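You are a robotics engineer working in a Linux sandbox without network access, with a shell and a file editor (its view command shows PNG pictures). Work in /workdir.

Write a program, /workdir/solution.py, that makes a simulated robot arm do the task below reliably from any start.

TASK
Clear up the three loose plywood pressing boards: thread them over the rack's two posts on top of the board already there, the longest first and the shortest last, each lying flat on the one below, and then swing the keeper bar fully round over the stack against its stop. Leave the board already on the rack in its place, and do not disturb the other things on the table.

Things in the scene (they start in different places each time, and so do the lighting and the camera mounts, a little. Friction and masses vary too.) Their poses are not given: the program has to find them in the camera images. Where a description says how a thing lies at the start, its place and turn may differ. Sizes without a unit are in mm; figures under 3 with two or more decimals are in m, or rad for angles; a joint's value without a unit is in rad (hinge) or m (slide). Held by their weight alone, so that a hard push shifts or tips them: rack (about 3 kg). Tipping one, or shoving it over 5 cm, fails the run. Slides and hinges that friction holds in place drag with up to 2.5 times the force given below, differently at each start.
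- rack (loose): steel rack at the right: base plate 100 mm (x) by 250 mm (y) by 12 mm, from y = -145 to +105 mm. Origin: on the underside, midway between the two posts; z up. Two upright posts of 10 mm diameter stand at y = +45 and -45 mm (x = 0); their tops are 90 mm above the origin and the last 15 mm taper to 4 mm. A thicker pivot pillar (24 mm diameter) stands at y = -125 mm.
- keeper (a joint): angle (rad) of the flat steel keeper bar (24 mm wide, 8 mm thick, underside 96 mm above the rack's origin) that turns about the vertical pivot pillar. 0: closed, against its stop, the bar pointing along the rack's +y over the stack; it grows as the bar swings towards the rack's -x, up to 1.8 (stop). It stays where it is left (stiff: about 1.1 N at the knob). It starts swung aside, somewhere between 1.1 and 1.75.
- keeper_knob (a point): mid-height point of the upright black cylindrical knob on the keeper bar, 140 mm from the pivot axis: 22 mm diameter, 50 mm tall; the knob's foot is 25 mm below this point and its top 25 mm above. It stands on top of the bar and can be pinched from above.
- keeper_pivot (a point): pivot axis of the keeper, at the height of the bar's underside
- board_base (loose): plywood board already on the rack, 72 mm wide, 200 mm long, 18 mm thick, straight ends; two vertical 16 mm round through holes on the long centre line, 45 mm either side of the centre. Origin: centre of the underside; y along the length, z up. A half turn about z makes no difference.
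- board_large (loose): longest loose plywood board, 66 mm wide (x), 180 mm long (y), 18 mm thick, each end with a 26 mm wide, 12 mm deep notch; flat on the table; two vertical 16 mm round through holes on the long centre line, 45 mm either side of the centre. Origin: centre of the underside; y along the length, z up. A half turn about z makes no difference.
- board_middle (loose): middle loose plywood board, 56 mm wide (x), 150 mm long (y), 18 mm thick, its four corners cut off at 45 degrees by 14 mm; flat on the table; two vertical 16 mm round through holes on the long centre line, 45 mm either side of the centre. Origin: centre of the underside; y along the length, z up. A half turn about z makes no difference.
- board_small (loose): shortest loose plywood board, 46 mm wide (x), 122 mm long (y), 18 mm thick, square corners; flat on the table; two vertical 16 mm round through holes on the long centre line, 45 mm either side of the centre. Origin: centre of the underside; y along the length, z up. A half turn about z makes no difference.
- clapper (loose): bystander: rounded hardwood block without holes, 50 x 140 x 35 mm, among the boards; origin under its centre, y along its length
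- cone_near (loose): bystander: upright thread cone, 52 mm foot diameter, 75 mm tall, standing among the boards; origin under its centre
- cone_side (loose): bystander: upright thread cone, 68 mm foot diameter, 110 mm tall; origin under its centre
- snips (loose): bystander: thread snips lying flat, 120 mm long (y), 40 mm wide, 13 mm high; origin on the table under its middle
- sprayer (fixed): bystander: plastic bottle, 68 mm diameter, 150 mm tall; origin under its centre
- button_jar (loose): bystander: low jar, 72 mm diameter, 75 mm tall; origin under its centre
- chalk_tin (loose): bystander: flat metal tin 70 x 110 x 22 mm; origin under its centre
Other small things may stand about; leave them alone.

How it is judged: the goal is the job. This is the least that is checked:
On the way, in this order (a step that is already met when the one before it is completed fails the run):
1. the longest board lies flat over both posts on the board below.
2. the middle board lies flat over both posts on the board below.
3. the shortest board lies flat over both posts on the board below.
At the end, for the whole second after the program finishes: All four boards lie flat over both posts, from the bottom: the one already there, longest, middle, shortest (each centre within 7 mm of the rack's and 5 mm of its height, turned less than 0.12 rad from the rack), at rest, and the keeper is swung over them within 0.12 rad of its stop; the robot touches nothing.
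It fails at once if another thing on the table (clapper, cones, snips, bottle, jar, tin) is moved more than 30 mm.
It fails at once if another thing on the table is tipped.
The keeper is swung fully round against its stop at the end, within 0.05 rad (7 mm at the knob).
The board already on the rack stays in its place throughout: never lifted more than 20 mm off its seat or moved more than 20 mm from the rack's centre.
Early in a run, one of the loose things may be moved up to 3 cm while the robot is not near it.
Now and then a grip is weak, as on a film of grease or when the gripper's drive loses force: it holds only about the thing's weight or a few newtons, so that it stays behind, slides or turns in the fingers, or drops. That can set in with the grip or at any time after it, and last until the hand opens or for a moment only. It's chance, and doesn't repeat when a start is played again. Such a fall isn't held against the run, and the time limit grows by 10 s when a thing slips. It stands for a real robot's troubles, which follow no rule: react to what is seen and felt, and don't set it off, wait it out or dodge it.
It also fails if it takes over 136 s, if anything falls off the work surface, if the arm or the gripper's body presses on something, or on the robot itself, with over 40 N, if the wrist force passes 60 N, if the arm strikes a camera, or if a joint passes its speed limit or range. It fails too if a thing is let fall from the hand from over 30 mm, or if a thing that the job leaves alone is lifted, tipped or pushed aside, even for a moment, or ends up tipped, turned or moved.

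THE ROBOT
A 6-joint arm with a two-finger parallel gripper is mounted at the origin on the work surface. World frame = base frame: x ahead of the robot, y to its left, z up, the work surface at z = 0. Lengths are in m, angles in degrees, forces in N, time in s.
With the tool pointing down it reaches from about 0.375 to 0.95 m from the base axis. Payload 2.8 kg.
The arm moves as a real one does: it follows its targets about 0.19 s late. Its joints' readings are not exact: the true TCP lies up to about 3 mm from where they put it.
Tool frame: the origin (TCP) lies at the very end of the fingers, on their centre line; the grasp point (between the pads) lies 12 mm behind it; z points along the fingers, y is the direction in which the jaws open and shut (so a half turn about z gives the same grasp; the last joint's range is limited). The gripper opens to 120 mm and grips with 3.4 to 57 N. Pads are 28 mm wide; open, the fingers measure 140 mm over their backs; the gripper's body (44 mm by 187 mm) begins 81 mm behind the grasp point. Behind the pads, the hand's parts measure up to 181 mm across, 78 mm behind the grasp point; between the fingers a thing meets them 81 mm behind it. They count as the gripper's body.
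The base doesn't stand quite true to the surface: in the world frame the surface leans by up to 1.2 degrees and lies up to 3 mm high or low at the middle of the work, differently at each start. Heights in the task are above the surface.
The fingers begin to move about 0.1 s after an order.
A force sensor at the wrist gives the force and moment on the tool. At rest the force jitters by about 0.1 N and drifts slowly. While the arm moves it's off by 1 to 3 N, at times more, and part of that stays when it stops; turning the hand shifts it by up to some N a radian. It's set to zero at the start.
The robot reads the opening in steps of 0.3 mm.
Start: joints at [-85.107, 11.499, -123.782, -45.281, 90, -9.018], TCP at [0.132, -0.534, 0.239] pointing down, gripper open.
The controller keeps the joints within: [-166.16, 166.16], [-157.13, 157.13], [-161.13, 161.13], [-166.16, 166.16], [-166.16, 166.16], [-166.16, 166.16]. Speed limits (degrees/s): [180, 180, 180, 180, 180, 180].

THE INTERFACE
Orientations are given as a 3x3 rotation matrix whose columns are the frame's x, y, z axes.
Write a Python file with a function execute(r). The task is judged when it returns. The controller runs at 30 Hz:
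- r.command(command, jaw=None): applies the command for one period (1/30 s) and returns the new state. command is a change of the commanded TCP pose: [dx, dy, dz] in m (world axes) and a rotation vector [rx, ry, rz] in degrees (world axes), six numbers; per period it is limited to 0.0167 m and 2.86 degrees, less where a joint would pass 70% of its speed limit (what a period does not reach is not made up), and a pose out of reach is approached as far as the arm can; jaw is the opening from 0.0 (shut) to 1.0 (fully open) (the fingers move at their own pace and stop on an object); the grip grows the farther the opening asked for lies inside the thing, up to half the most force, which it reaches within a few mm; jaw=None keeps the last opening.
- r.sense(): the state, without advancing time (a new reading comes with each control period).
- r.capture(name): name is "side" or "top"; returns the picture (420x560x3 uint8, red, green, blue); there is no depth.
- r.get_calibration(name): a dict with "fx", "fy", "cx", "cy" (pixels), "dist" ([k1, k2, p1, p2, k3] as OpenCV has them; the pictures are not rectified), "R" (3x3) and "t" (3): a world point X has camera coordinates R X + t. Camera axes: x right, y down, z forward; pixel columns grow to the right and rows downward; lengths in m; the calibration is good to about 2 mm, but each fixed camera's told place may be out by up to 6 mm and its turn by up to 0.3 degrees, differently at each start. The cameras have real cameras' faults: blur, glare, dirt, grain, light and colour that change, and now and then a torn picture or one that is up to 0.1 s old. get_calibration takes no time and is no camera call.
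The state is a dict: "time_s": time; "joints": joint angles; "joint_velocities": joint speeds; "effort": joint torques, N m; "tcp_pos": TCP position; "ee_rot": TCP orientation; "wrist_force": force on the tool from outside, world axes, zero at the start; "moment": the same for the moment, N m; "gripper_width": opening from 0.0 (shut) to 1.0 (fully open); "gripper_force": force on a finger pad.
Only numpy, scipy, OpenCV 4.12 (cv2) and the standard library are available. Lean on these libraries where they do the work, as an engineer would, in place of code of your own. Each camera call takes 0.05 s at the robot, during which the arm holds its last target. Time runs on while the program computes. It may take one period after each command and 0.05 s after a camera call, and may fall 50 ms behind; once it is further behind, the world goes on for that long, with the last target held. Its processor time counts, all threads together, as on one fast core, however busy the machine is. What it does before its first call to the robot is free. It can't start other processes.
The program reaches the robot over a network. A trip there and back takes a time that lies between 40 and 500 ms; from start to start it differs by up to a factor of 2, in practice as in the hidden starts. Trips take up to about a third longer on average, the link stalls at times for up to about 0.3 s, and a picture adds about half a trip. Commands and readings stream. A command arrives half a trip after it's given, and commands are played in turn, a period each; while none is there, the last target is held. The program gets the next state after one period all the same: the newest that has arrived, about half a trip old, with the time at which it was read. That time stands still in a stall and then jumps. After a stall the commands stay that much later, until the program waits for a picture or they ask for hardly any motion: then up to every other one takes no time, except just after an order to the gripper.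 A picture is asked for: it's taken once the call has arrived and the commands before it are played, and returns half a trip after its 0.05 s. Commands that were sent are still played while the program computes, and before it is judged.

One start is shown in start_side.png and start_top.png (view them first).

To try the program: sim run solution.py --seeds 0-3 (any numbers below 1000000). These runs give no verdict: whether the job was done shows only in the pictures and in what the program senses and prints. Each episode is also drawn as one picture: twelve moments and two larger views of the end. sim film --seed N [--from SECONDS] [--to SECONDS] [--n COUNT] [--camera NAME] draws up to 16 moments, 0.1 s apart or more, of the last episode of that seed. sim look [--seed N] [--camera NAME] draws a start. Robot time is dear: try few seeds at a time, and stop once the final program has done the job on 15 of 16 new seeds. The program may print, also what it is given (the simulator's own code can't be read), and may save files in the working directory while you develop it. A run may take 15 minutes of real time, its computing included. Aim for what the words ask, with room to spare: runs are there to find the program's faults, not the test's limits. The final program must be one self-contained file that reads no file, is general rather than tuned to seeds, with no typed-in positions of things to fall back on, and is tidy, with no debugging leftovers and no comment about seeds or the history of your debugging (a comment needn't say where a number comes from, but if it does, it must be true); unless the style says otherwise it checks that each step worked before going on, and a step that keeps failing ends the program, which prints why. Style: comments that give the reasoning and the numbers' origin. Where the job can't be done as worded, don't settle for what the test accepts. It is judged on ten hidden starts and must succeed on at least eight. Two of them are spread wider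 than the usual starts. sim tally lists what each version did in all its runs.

View /workdir/start_side.png

View /workdir/start_top.png

```bash
cd /workdir; ls -la; sim --help; sim run --help; sim look --help; sim film --help; nproc; python3 -V
```

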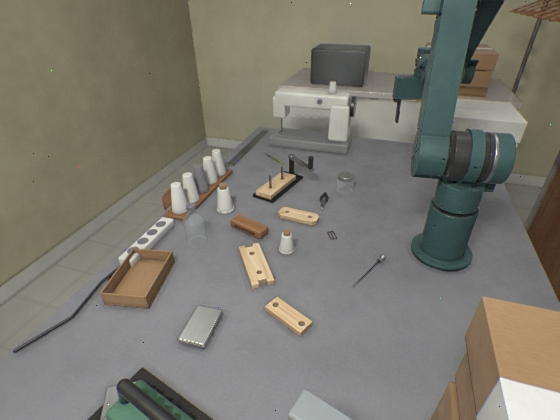

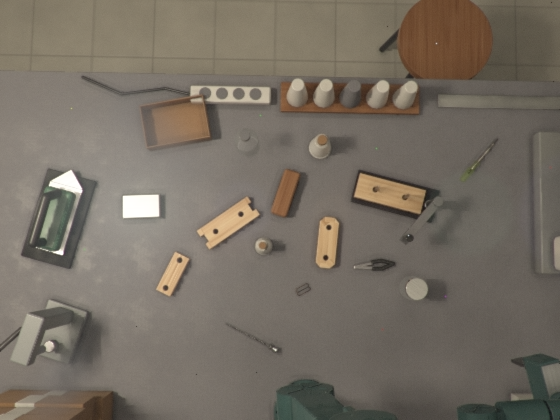

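```text
total 572
drwxr-xr-x  3 agent agent   4096 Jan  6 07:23 .
drwxr-xr-x 23 root  root    4096 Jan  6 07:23 ..
drwxr-xr-x  2 agent agent   4096 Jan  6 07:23 pics
-rw-r--r--  1 agent agent 292694 Jan  1  1970 start_side.png
-rw-r--r--  1 agent agent 276485 Jan  1  1970 start_top.png
usage: sim [-h] {run,look,film,tally} ...

positional arguments:
  {run,look,film,tally}

options:
  -h, --help            show this help message and exit
usage: sim run [-h] [--seeds SEEDS] [--film] program

positional arguments:
  program

options:
  -h, --help     show this help message and exit
  --seeds SEEDS
  --film
usage: sim look [-h] [--seed SEED] [--camera CAMERA]

options:
  -h, --help       show this help message and exit
  --seed SEED
  --camera CAMERA
usage: sim film [-h] [--seed SEED] [--from START] [--to STOP] [--n N]
                [--camera CAMERA]

options:
  -h, --help       show this help message and exit
  --seed SEED
  --from START
  --to STOP
  --n N
  --camera CAMERA
4
Python 3.13.15
```

```bash
cd /workdir; mkdir -p data; cat > probe.py <<'E'
import numpy as np, pickle, time, os
def execute(r):
    s=r.sense(); print(s)
    d={'s':s,'cal':{n:r.get_calibration(n) for n in('top','side')},'top':[],'side':[]}
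    print(d['cal'])
    for i in range(4):
        for n in('top','side'):
            d[n].append(r.capture(n)); print(r.sense()['time_s'])
    pickle.dump(d,open('data/p_%d.pkl'%(time.time_ns()),'wb'))
E
time sim run probe.py --seeds 0-3; ls data pics; python3 -c "import matplotlib; print(1)"; pip list 2>/dev/null
```

```text
seed 0: ran (5.93 s)
  peaks (forces smoothed over 0.04 s; joint_speed as a share of its limit): {'wrist_N': 0.26, 'joint_speed': 0.0}
  printed:
    {'time_s': 0.0, 'joints': array([ -85.10766252,   11.51340032, -124.15930912,  -45.01512979,
             89.99878575,   -9.02165191]), 'joint_velocities': array([ 0.04800028, -0.01666967, -0.18909644, -0.00258567, -0.12726761,
           -0.00548723]), 'effort': array([-1.81493631e-01, -4.08920923e+01,  1.53811698e+01, -3.83352743e+00,
           -4.89771939e-03,  1.33167189e-02]), 'tcp_pos': array([ 0.13185614, -0.52941942,  0.23444097]), 'ee_rot': array([[ 2.40459496e-01, -9.70658658e-01, -9.99888726e-04],
           [-9.70592953e-01, -2.40454996e-01,  1.14330579e-02],
           [-1.13380249e-02, -1.77870238e-03, -9.99934141e-01]]), 'wrist_force': array([0., 0., 0.]), 'moment': array([-3.60222632e-05, -5.06844752e-04,  3.06595662e-04]), 'gripper_force': 0.0, 'gripper_width': 1.0001332445036641}
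    {'top': {'fx': 529.4333333333334, 'fy': 529.4333333333334, 'cx': 294.20000000000005, 'cy': 221.98333333333332, 'dist': array([-0.0024,  0.    ,  0.    ,  0.    ,  0.    ]), 'R': array([[-0.0073596 , -0.99992527, -0.00976195],
           [-0.99803759,  0.00795207, -0.06211065],
           [ 0.06218363,  0.00928568, -0.99802153]]), 't': array([0.03825059, 0.53530306, 1.53651995])}, 'side': {'fx': 341.8625, 'fy': 341.38124999999997, 'cx': 283.56, 'cy': 212.11625, 'dist': array([-0.05513,  0.06234, -0.00062,  0.00087, -0.02063]), 'R': array([[-0.94015781, -0.34048295,  0.01321544],
           [-0.19634124,  0.5096329 , -0.83768993],
           [ 0.27848411, -0.79015547, -0.5459862 ]]), 't': array([0.50998646, 0.16949452, 1.08016439])}}
    0.4083
    0.9833
    1.5917
    2.1333
    2.7417
    3.3083
    3.8917
    4.4667
seed 1: ran (4.44 s)
  peaks (forces smoothed over 0.04 s; joint_speed as a share of its limit): {'wrist_N': 0.04, 'joint_speed': 0.0}
  printed:
    {'time_s': 0.0, 'joints': array([ -85.11290611,   11.5037937 , -123.79565722,  -45.01711903,
             89.99576153,   -9.01758088]), 'joint_velocities': array([-0.07136758, -0.01136402, -0.05148997, -0.01015294,  0.1077995 ,
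            0.10958602]), 'effort': array([ 4.31394061e-01, -4.05562408e+01,  2.36814163e+01, -3.87479503e+00,
            5.99457466e-02,  3.17315540e-02]), 'tcp_pos': array([ 0.13207008, -0.5326491 ,  0.237437  ]), 'ee_rot': array([[ 2.40306216e-01, -9.70697007e-01, -4.93501005e-04],
           [-9.70684874e-01, -2.40305705e-01,  4.90338461e-03],
           [-4.87829187e-03, -6.99279839e-04, -9.99987857e-01]]), 'wrist_force': array([0., 0., 0.]), 'moment': array([0.00587462, 0.00391619, 0.00221362]), 'gripper_force': 0.0, 'gripper_width': 1.0001332445036641}
    {'top': {'fx': 529.4333333333334, 'fy': 529.4333333333334, 'cx': 294.20000000000005, 'cy': 221.98333333333332, 'dist': array([-0.0024,  0.    ,  0.    ,  0.    ,  0.    ]), 'R': array([[-2.01974070e-02, -9.99794688e-01, -1.62656124e-03],
           [-9.98360133e-01,  2.02555342e-02, -5.35421070e-02],
           [ 5.35640611e-02,  5.42482168e-04, -9.98564268e-01]]), 't': array([0.06108482, 0.53045481, 1.56071936])}, 'side': {'fx': 341.8625, 'fy': 341.38124999999997, 'cx': 283.56, 'cy': 212.11625, 'dist': array([-0.05513,  0.06234, -0.00062,  0.00087, -0.02063]), 'R': array([[-0.94901979, -0.31520938, -0.00211709],
           [-0.17092994,  0.52024889, -0.83673415],
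           [ 0.26484787, -0.7937154 , -0.54760522]]), 't': array([0.51731707, 0.14797051, 1.10596252])}}
    0.2667
    0.675
    1.075
    1.4583
    1.8333
    2.25
    2.6333
    3.025
seed 2: ran (6.56 s)
  peaks (forces smoothed over 0.04 s; joint_speed as a share of its limit): {'wrist_N': 0.12, 'joint_speed': 0.0}
  printed:
    {'time_s': 0.0, 'joints': array([ -85.10253173,   11.77431745, -123.79814754,  -45.01358894,
             89.99792408,   -9.01626617]), 'joint_velocities': array([ 0.00437407, -0.06863498,  0.06674151,  0.02377053,  0.12590416,
           -0.108387  ]), 'effort': array([-3.24949153e-01, -2.27841411e+01,  2.37865580e+01, -3.88923541e+00,
            2.89581442e-03, -2.45851559e-02]), 'tcp_pos': array([ 0.13213464, -0.53214685,  0.23484714]), 'ee_rot': array([[ 2.40456711e-01, -9.70659474e-01, -8.68832755e-04],
           [-9.70612000e-01, -2.40453647e-01,  9.71536799e-03],
           [-9.63922799e-03, -1.49282594e-03, -9.99952427e-01]]), 'wrist_force': array([0., 0., 0.]), 'moment': array([-9.01820650e-05,  8.53453777e-04,  6.43583905e-04]), 'gripper_force': 0.0, 'gripper_width': 1.0001332445036641}
    {'top': {'fx': 529.4333333333334, 'fy': 529.4333333333334, 'cx': 294.20000000000005, 'cy': 221.98333333333332, 'dist': array([-0.0024,  0.    ,  0.    ,  0.    ,  0.    ]), 'R': array([[ 0.01457633, -0.99987365,  0.006341  ],
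           [-0.9973618 , -0.01499014, -0.07102635],
           [ 0.07111243, -0.00528897, -0.99745428]]), 't': array([0.02631579, 0.53922596, 1.55597378])}, 'side': {'fx': 341.8625, 'fy': 341.38124999999997, 'cx': 283.56, 'cy': 212.11625, 'dist': array([-0.05513,  0.06234, -0.00062,  0.00087, -0.02063]), 'R': array([[-0.93974723, -0.34183339, -0.00500837],
           [-0.18662164,  0.52521316, -0.83025508],
           [ 0.28643937, -0.77929524, -0.55736112]]), 't': array([0.52333364, 0.16631511, 1.11002097])}}
    0.45
    1.075
    1.7333
    2.4
    3.0583
    3.7167
    4.3667
    5.05
seed 3: ran (6.59 s)
  peaks (forces smoothed over 0.04 s; joint_speed as a share of its limit): {'wrist_N': 0.13, 'joint_speed': 0.0}
  printed:
    {'time_s': 0.0, 'joints': array([ -85.09954968,   11.77676838, -123.79985171,  -45.01328097,
             90.00614244,   -9.01834015]), 'joint_velocities': array([-0.00885942,  0.06963013, -0.03684726,  0.07833732,  0.03397433,
           -0.07013989]), 'effort': array([-6.87360564e-01, -2.30663159e+01,  2.36471634e+01, -3.84587257e+00,
            1.77056799e-03, -5.27951781e-03]), 'tcp_pos': array([ 0.1321949 , -0.53211671,  0.23480936]), 'ee_rot': array([[ 2.40542317e-01, -9.70638376e-01, -7.33079185e-04],
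           [-9.70590247e-01, -2.40537795e-01,  9.80518253e-03],
           [-9.69361969e-03, -1.64704181e-03, -9.99951659e-01]]), 'wrist_force': array([0., 0., 0.]), 'moment': array([-0.00462476,  0.00072436,  0.00352557]), 'gripper_force': 0.0, 'gripper_width': 1.0001332445036641}
    {'top': {'fx': 529.4333333333334, 'fy': 529.4333333333334, 'cx': 294.20000000000005, 'cy': 221.98333333333332, 'dist': array([-0.0024,  0.    ,  0.    ,  0.    ,  0.    ]), 'R': array([[ 0.02358814, -0.99965693, -0.0113854 ],
           [-0.99773112, -0.02282131, -0.06333878],
           [ 0.06305722,  0.01285362, -0.99792714]]), 't': array([0.04704527, 0.51433778, 1.55775829])}, 'side': {'fx': 341.8625, 'fy': 341.38124999999997, 'cx': 283.56, 'cy': 212.11625, 'dist': array([-0.05513,  0.06234, -0.00062,  0.00087, -0.02063]), 'R': array([[-0.94341894, -0.33141811, -0.01107853],
           [-0.16063431,  0.48598072, -0.85908053],
           [ 0.2900988 , -0.80869326, -0.51172054]]), 't': array([0.49594786, 0.16698238, 1.0947541 ])}}
    0.4417
    1.0917
    1.7583
    2.3917
    3.0667
    3.7417
    4.4417
    5.0917
4 run
data:
p_1799220276120891906.pkl
p_1799220278593623940.pkl
p_1799220279350020015.pkl
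p_1799220279494092092.pkl

pics:

real	0m21.108s
user	0m0.048s
sys	0m0.025s
Traceback (most recent call last):
  File "<string>", line 1, in <module>
    import matplotlib; print(1)
    ^^^^^^^^^^^^^^^^^
ModuleNotFoundError: No module named 'matplotlib'
```

```bash
cd /workdir; cat > v.py <<'E'
import pickle,glob,cv2,numpy as np
T=[];S=[]
for f in sorted(glob.glob('data/p_*.pkl')):
    d=pickle.load(open(f,'rb')); print(f,d['cal']['top']['t'], [ -c['R'].T@c['t'] for c in d['cal'].values()])
    T.append(cv2.resize(d['top'][0][110:330,120:480,::-1],None,fx=2.6,fy=2.6,interpolation=cv2.INTER_CUBIC))
    S.append(cv2.resize(d['side'][0][130:350,130:400,::-1],None,fx=3,fy=3,interpolation=cv2.INTER_CUBIC))
cv2.imwrite('t.png',np.vstack([np.hstack(T[:2]),np.hstack(T[2:])]))
cv2.imwrite('s.png',np.vstack([np.hstack(S[:2]),np.hstack(S[2:])]))
E
python3 v.py; sim look --seed 5; ls pics; sim tally
```

View /workdir/t.png

View /workdir/s.png

```text
data/p_1799220276120891906.pkl [0.06108482 0.53045481 1.56071936] [array([0.44722023, 0.04948097, 1.58697961]), array([0.22332491, 0.96390118, 0.73053803])]
data/p_1799220278593623940.pkl [0.02631579 0.53922596 1.55597378] [array([0.42677071, 0.04262504, 1.5901451 ]), array([0.20488563, 0.95657608, 0.75938754])]
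data/p_1799220279350020015.pkl [0.03825059 0.53530306 1.53651995] [array([0.43898769, 0.01972332, 1.56710141]), array([0.2119379 , 0.94075952, 0.72499901])]
data/p_1799220279494092092.pkl [0.04704527 0.51433778 1.55775829] [array([0.41383319, 0.03874417, 1.58764243]), array([0.17712286, 0.96853614, 0.70915384])]
picture: /workdir/pics/look_1.png
look_1.png
version 1, probe.py: 4 runs, on seeds 0-3; peak wrist force 0 N, highest fall 0 mm, largest shift of a thing to be left alone 0 mm
The program as it stands hasn't run.
```

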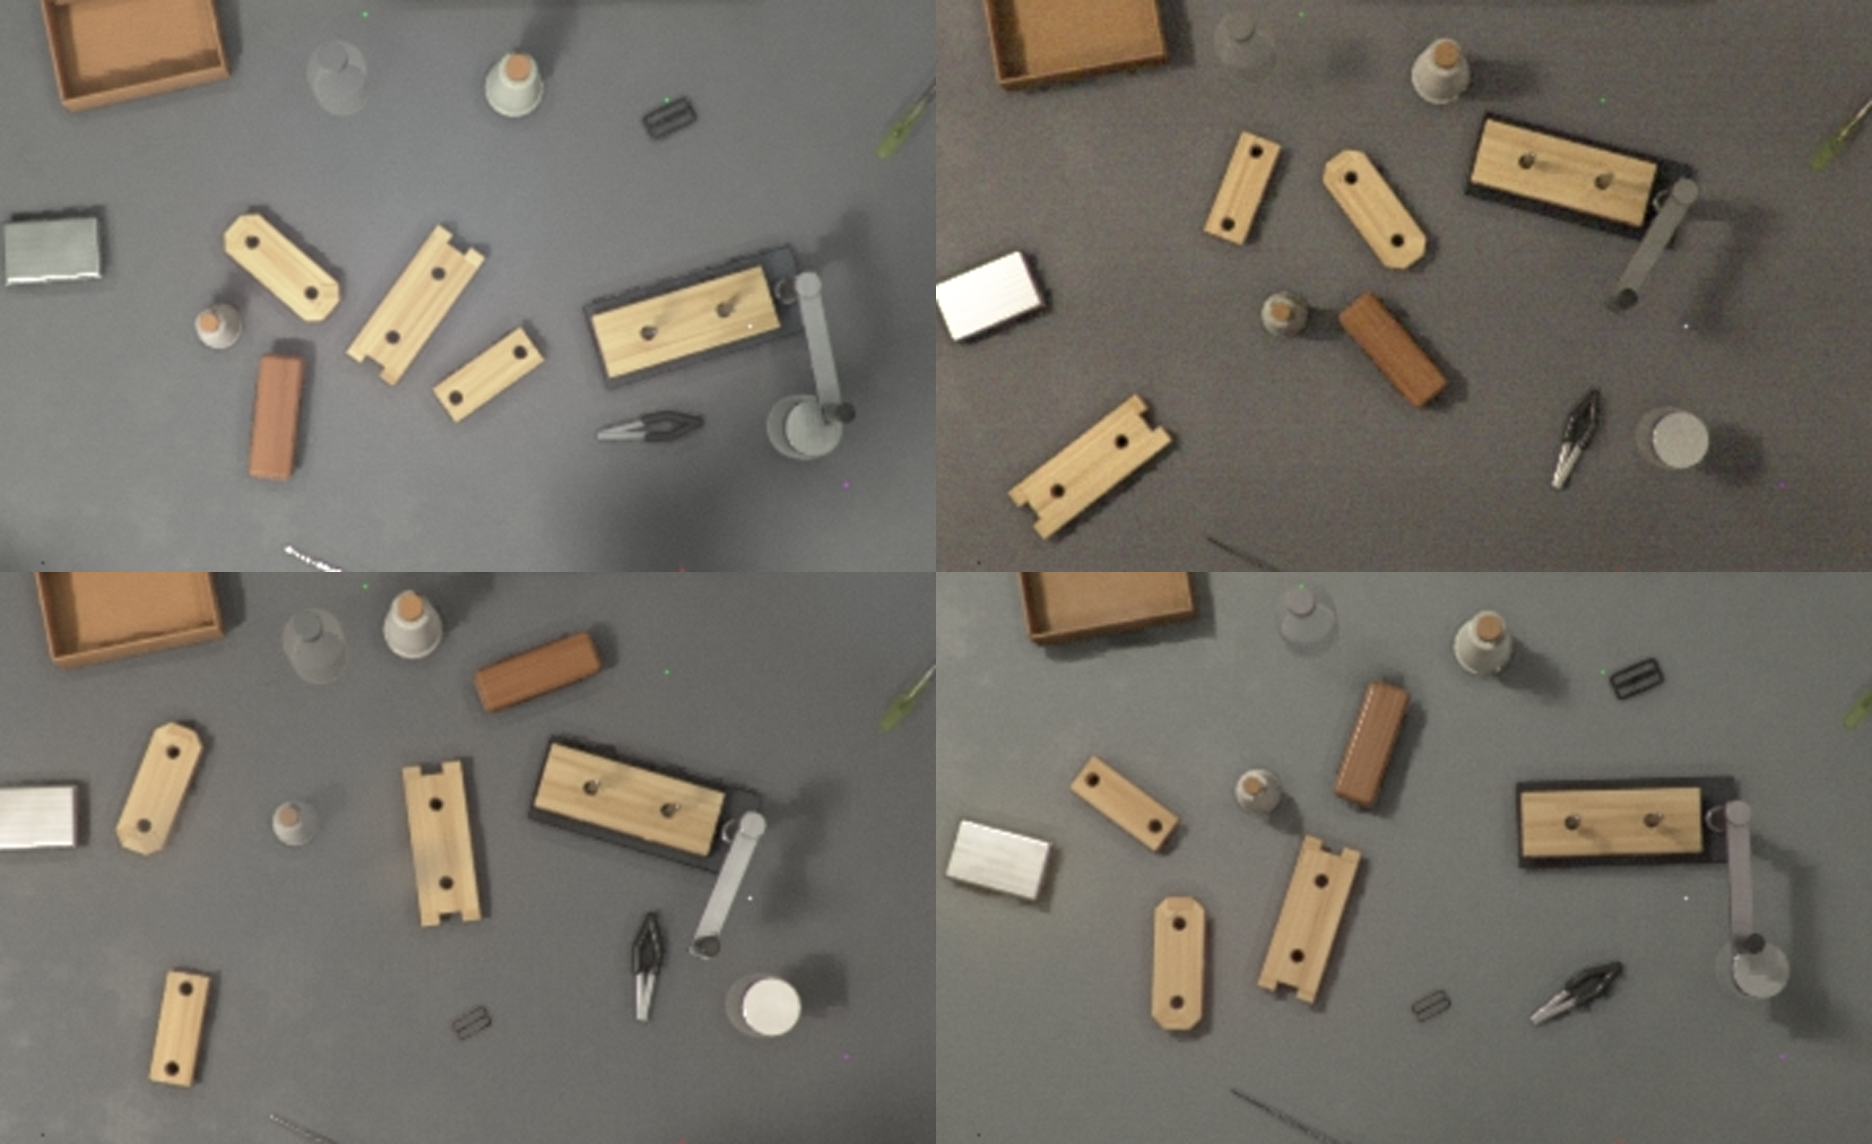

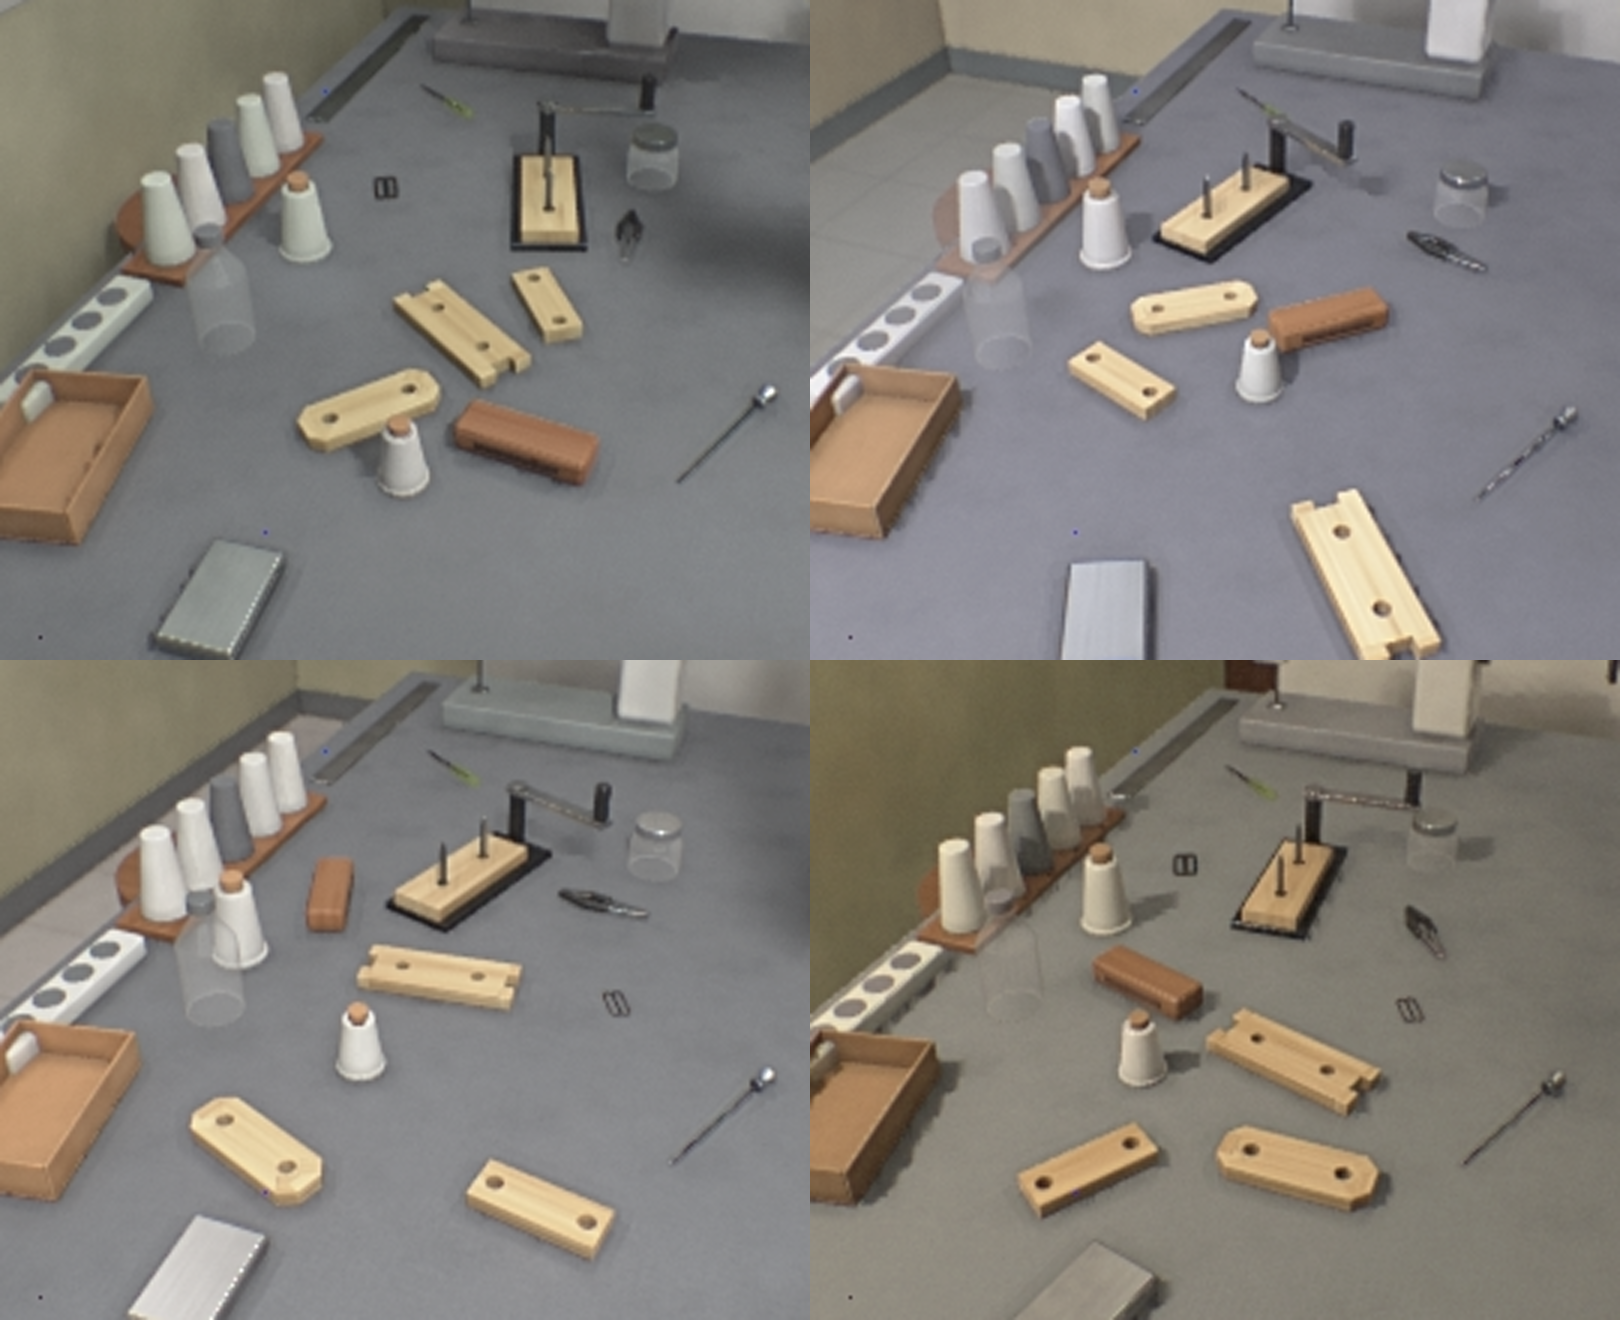

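```bash
cd /workdir; python3 -c "
import cv2;print(cv2.imread('pics/look_1.png').shape)"; time (for s in $(seq 10 33); do sim look --seed $s --camera top; done) | tail -3; ls pics
```

```text
(420, 560, 3)
picture: /workdir/pics/look_23.png
picture: /workdir/pics/look_24.png
picture: /workdir/pics/look_25.png
look_1.png
look_10.png
look_11.png
look_12.png
look_13.png
look_14.png
look_15.png
look_16.png
look_17.png
look_18.png
look_19.png
look_2.png
look_20.png
look_21.png
look_22.png
look_23.png
look_24.png
look_25.png
look_3.png
look_4.png
look_5.png
look_6.png
look_7.png
look_8.png
look_9.png

real	1m41.800s
user	0m1.176s
sys	0m0.373s
```

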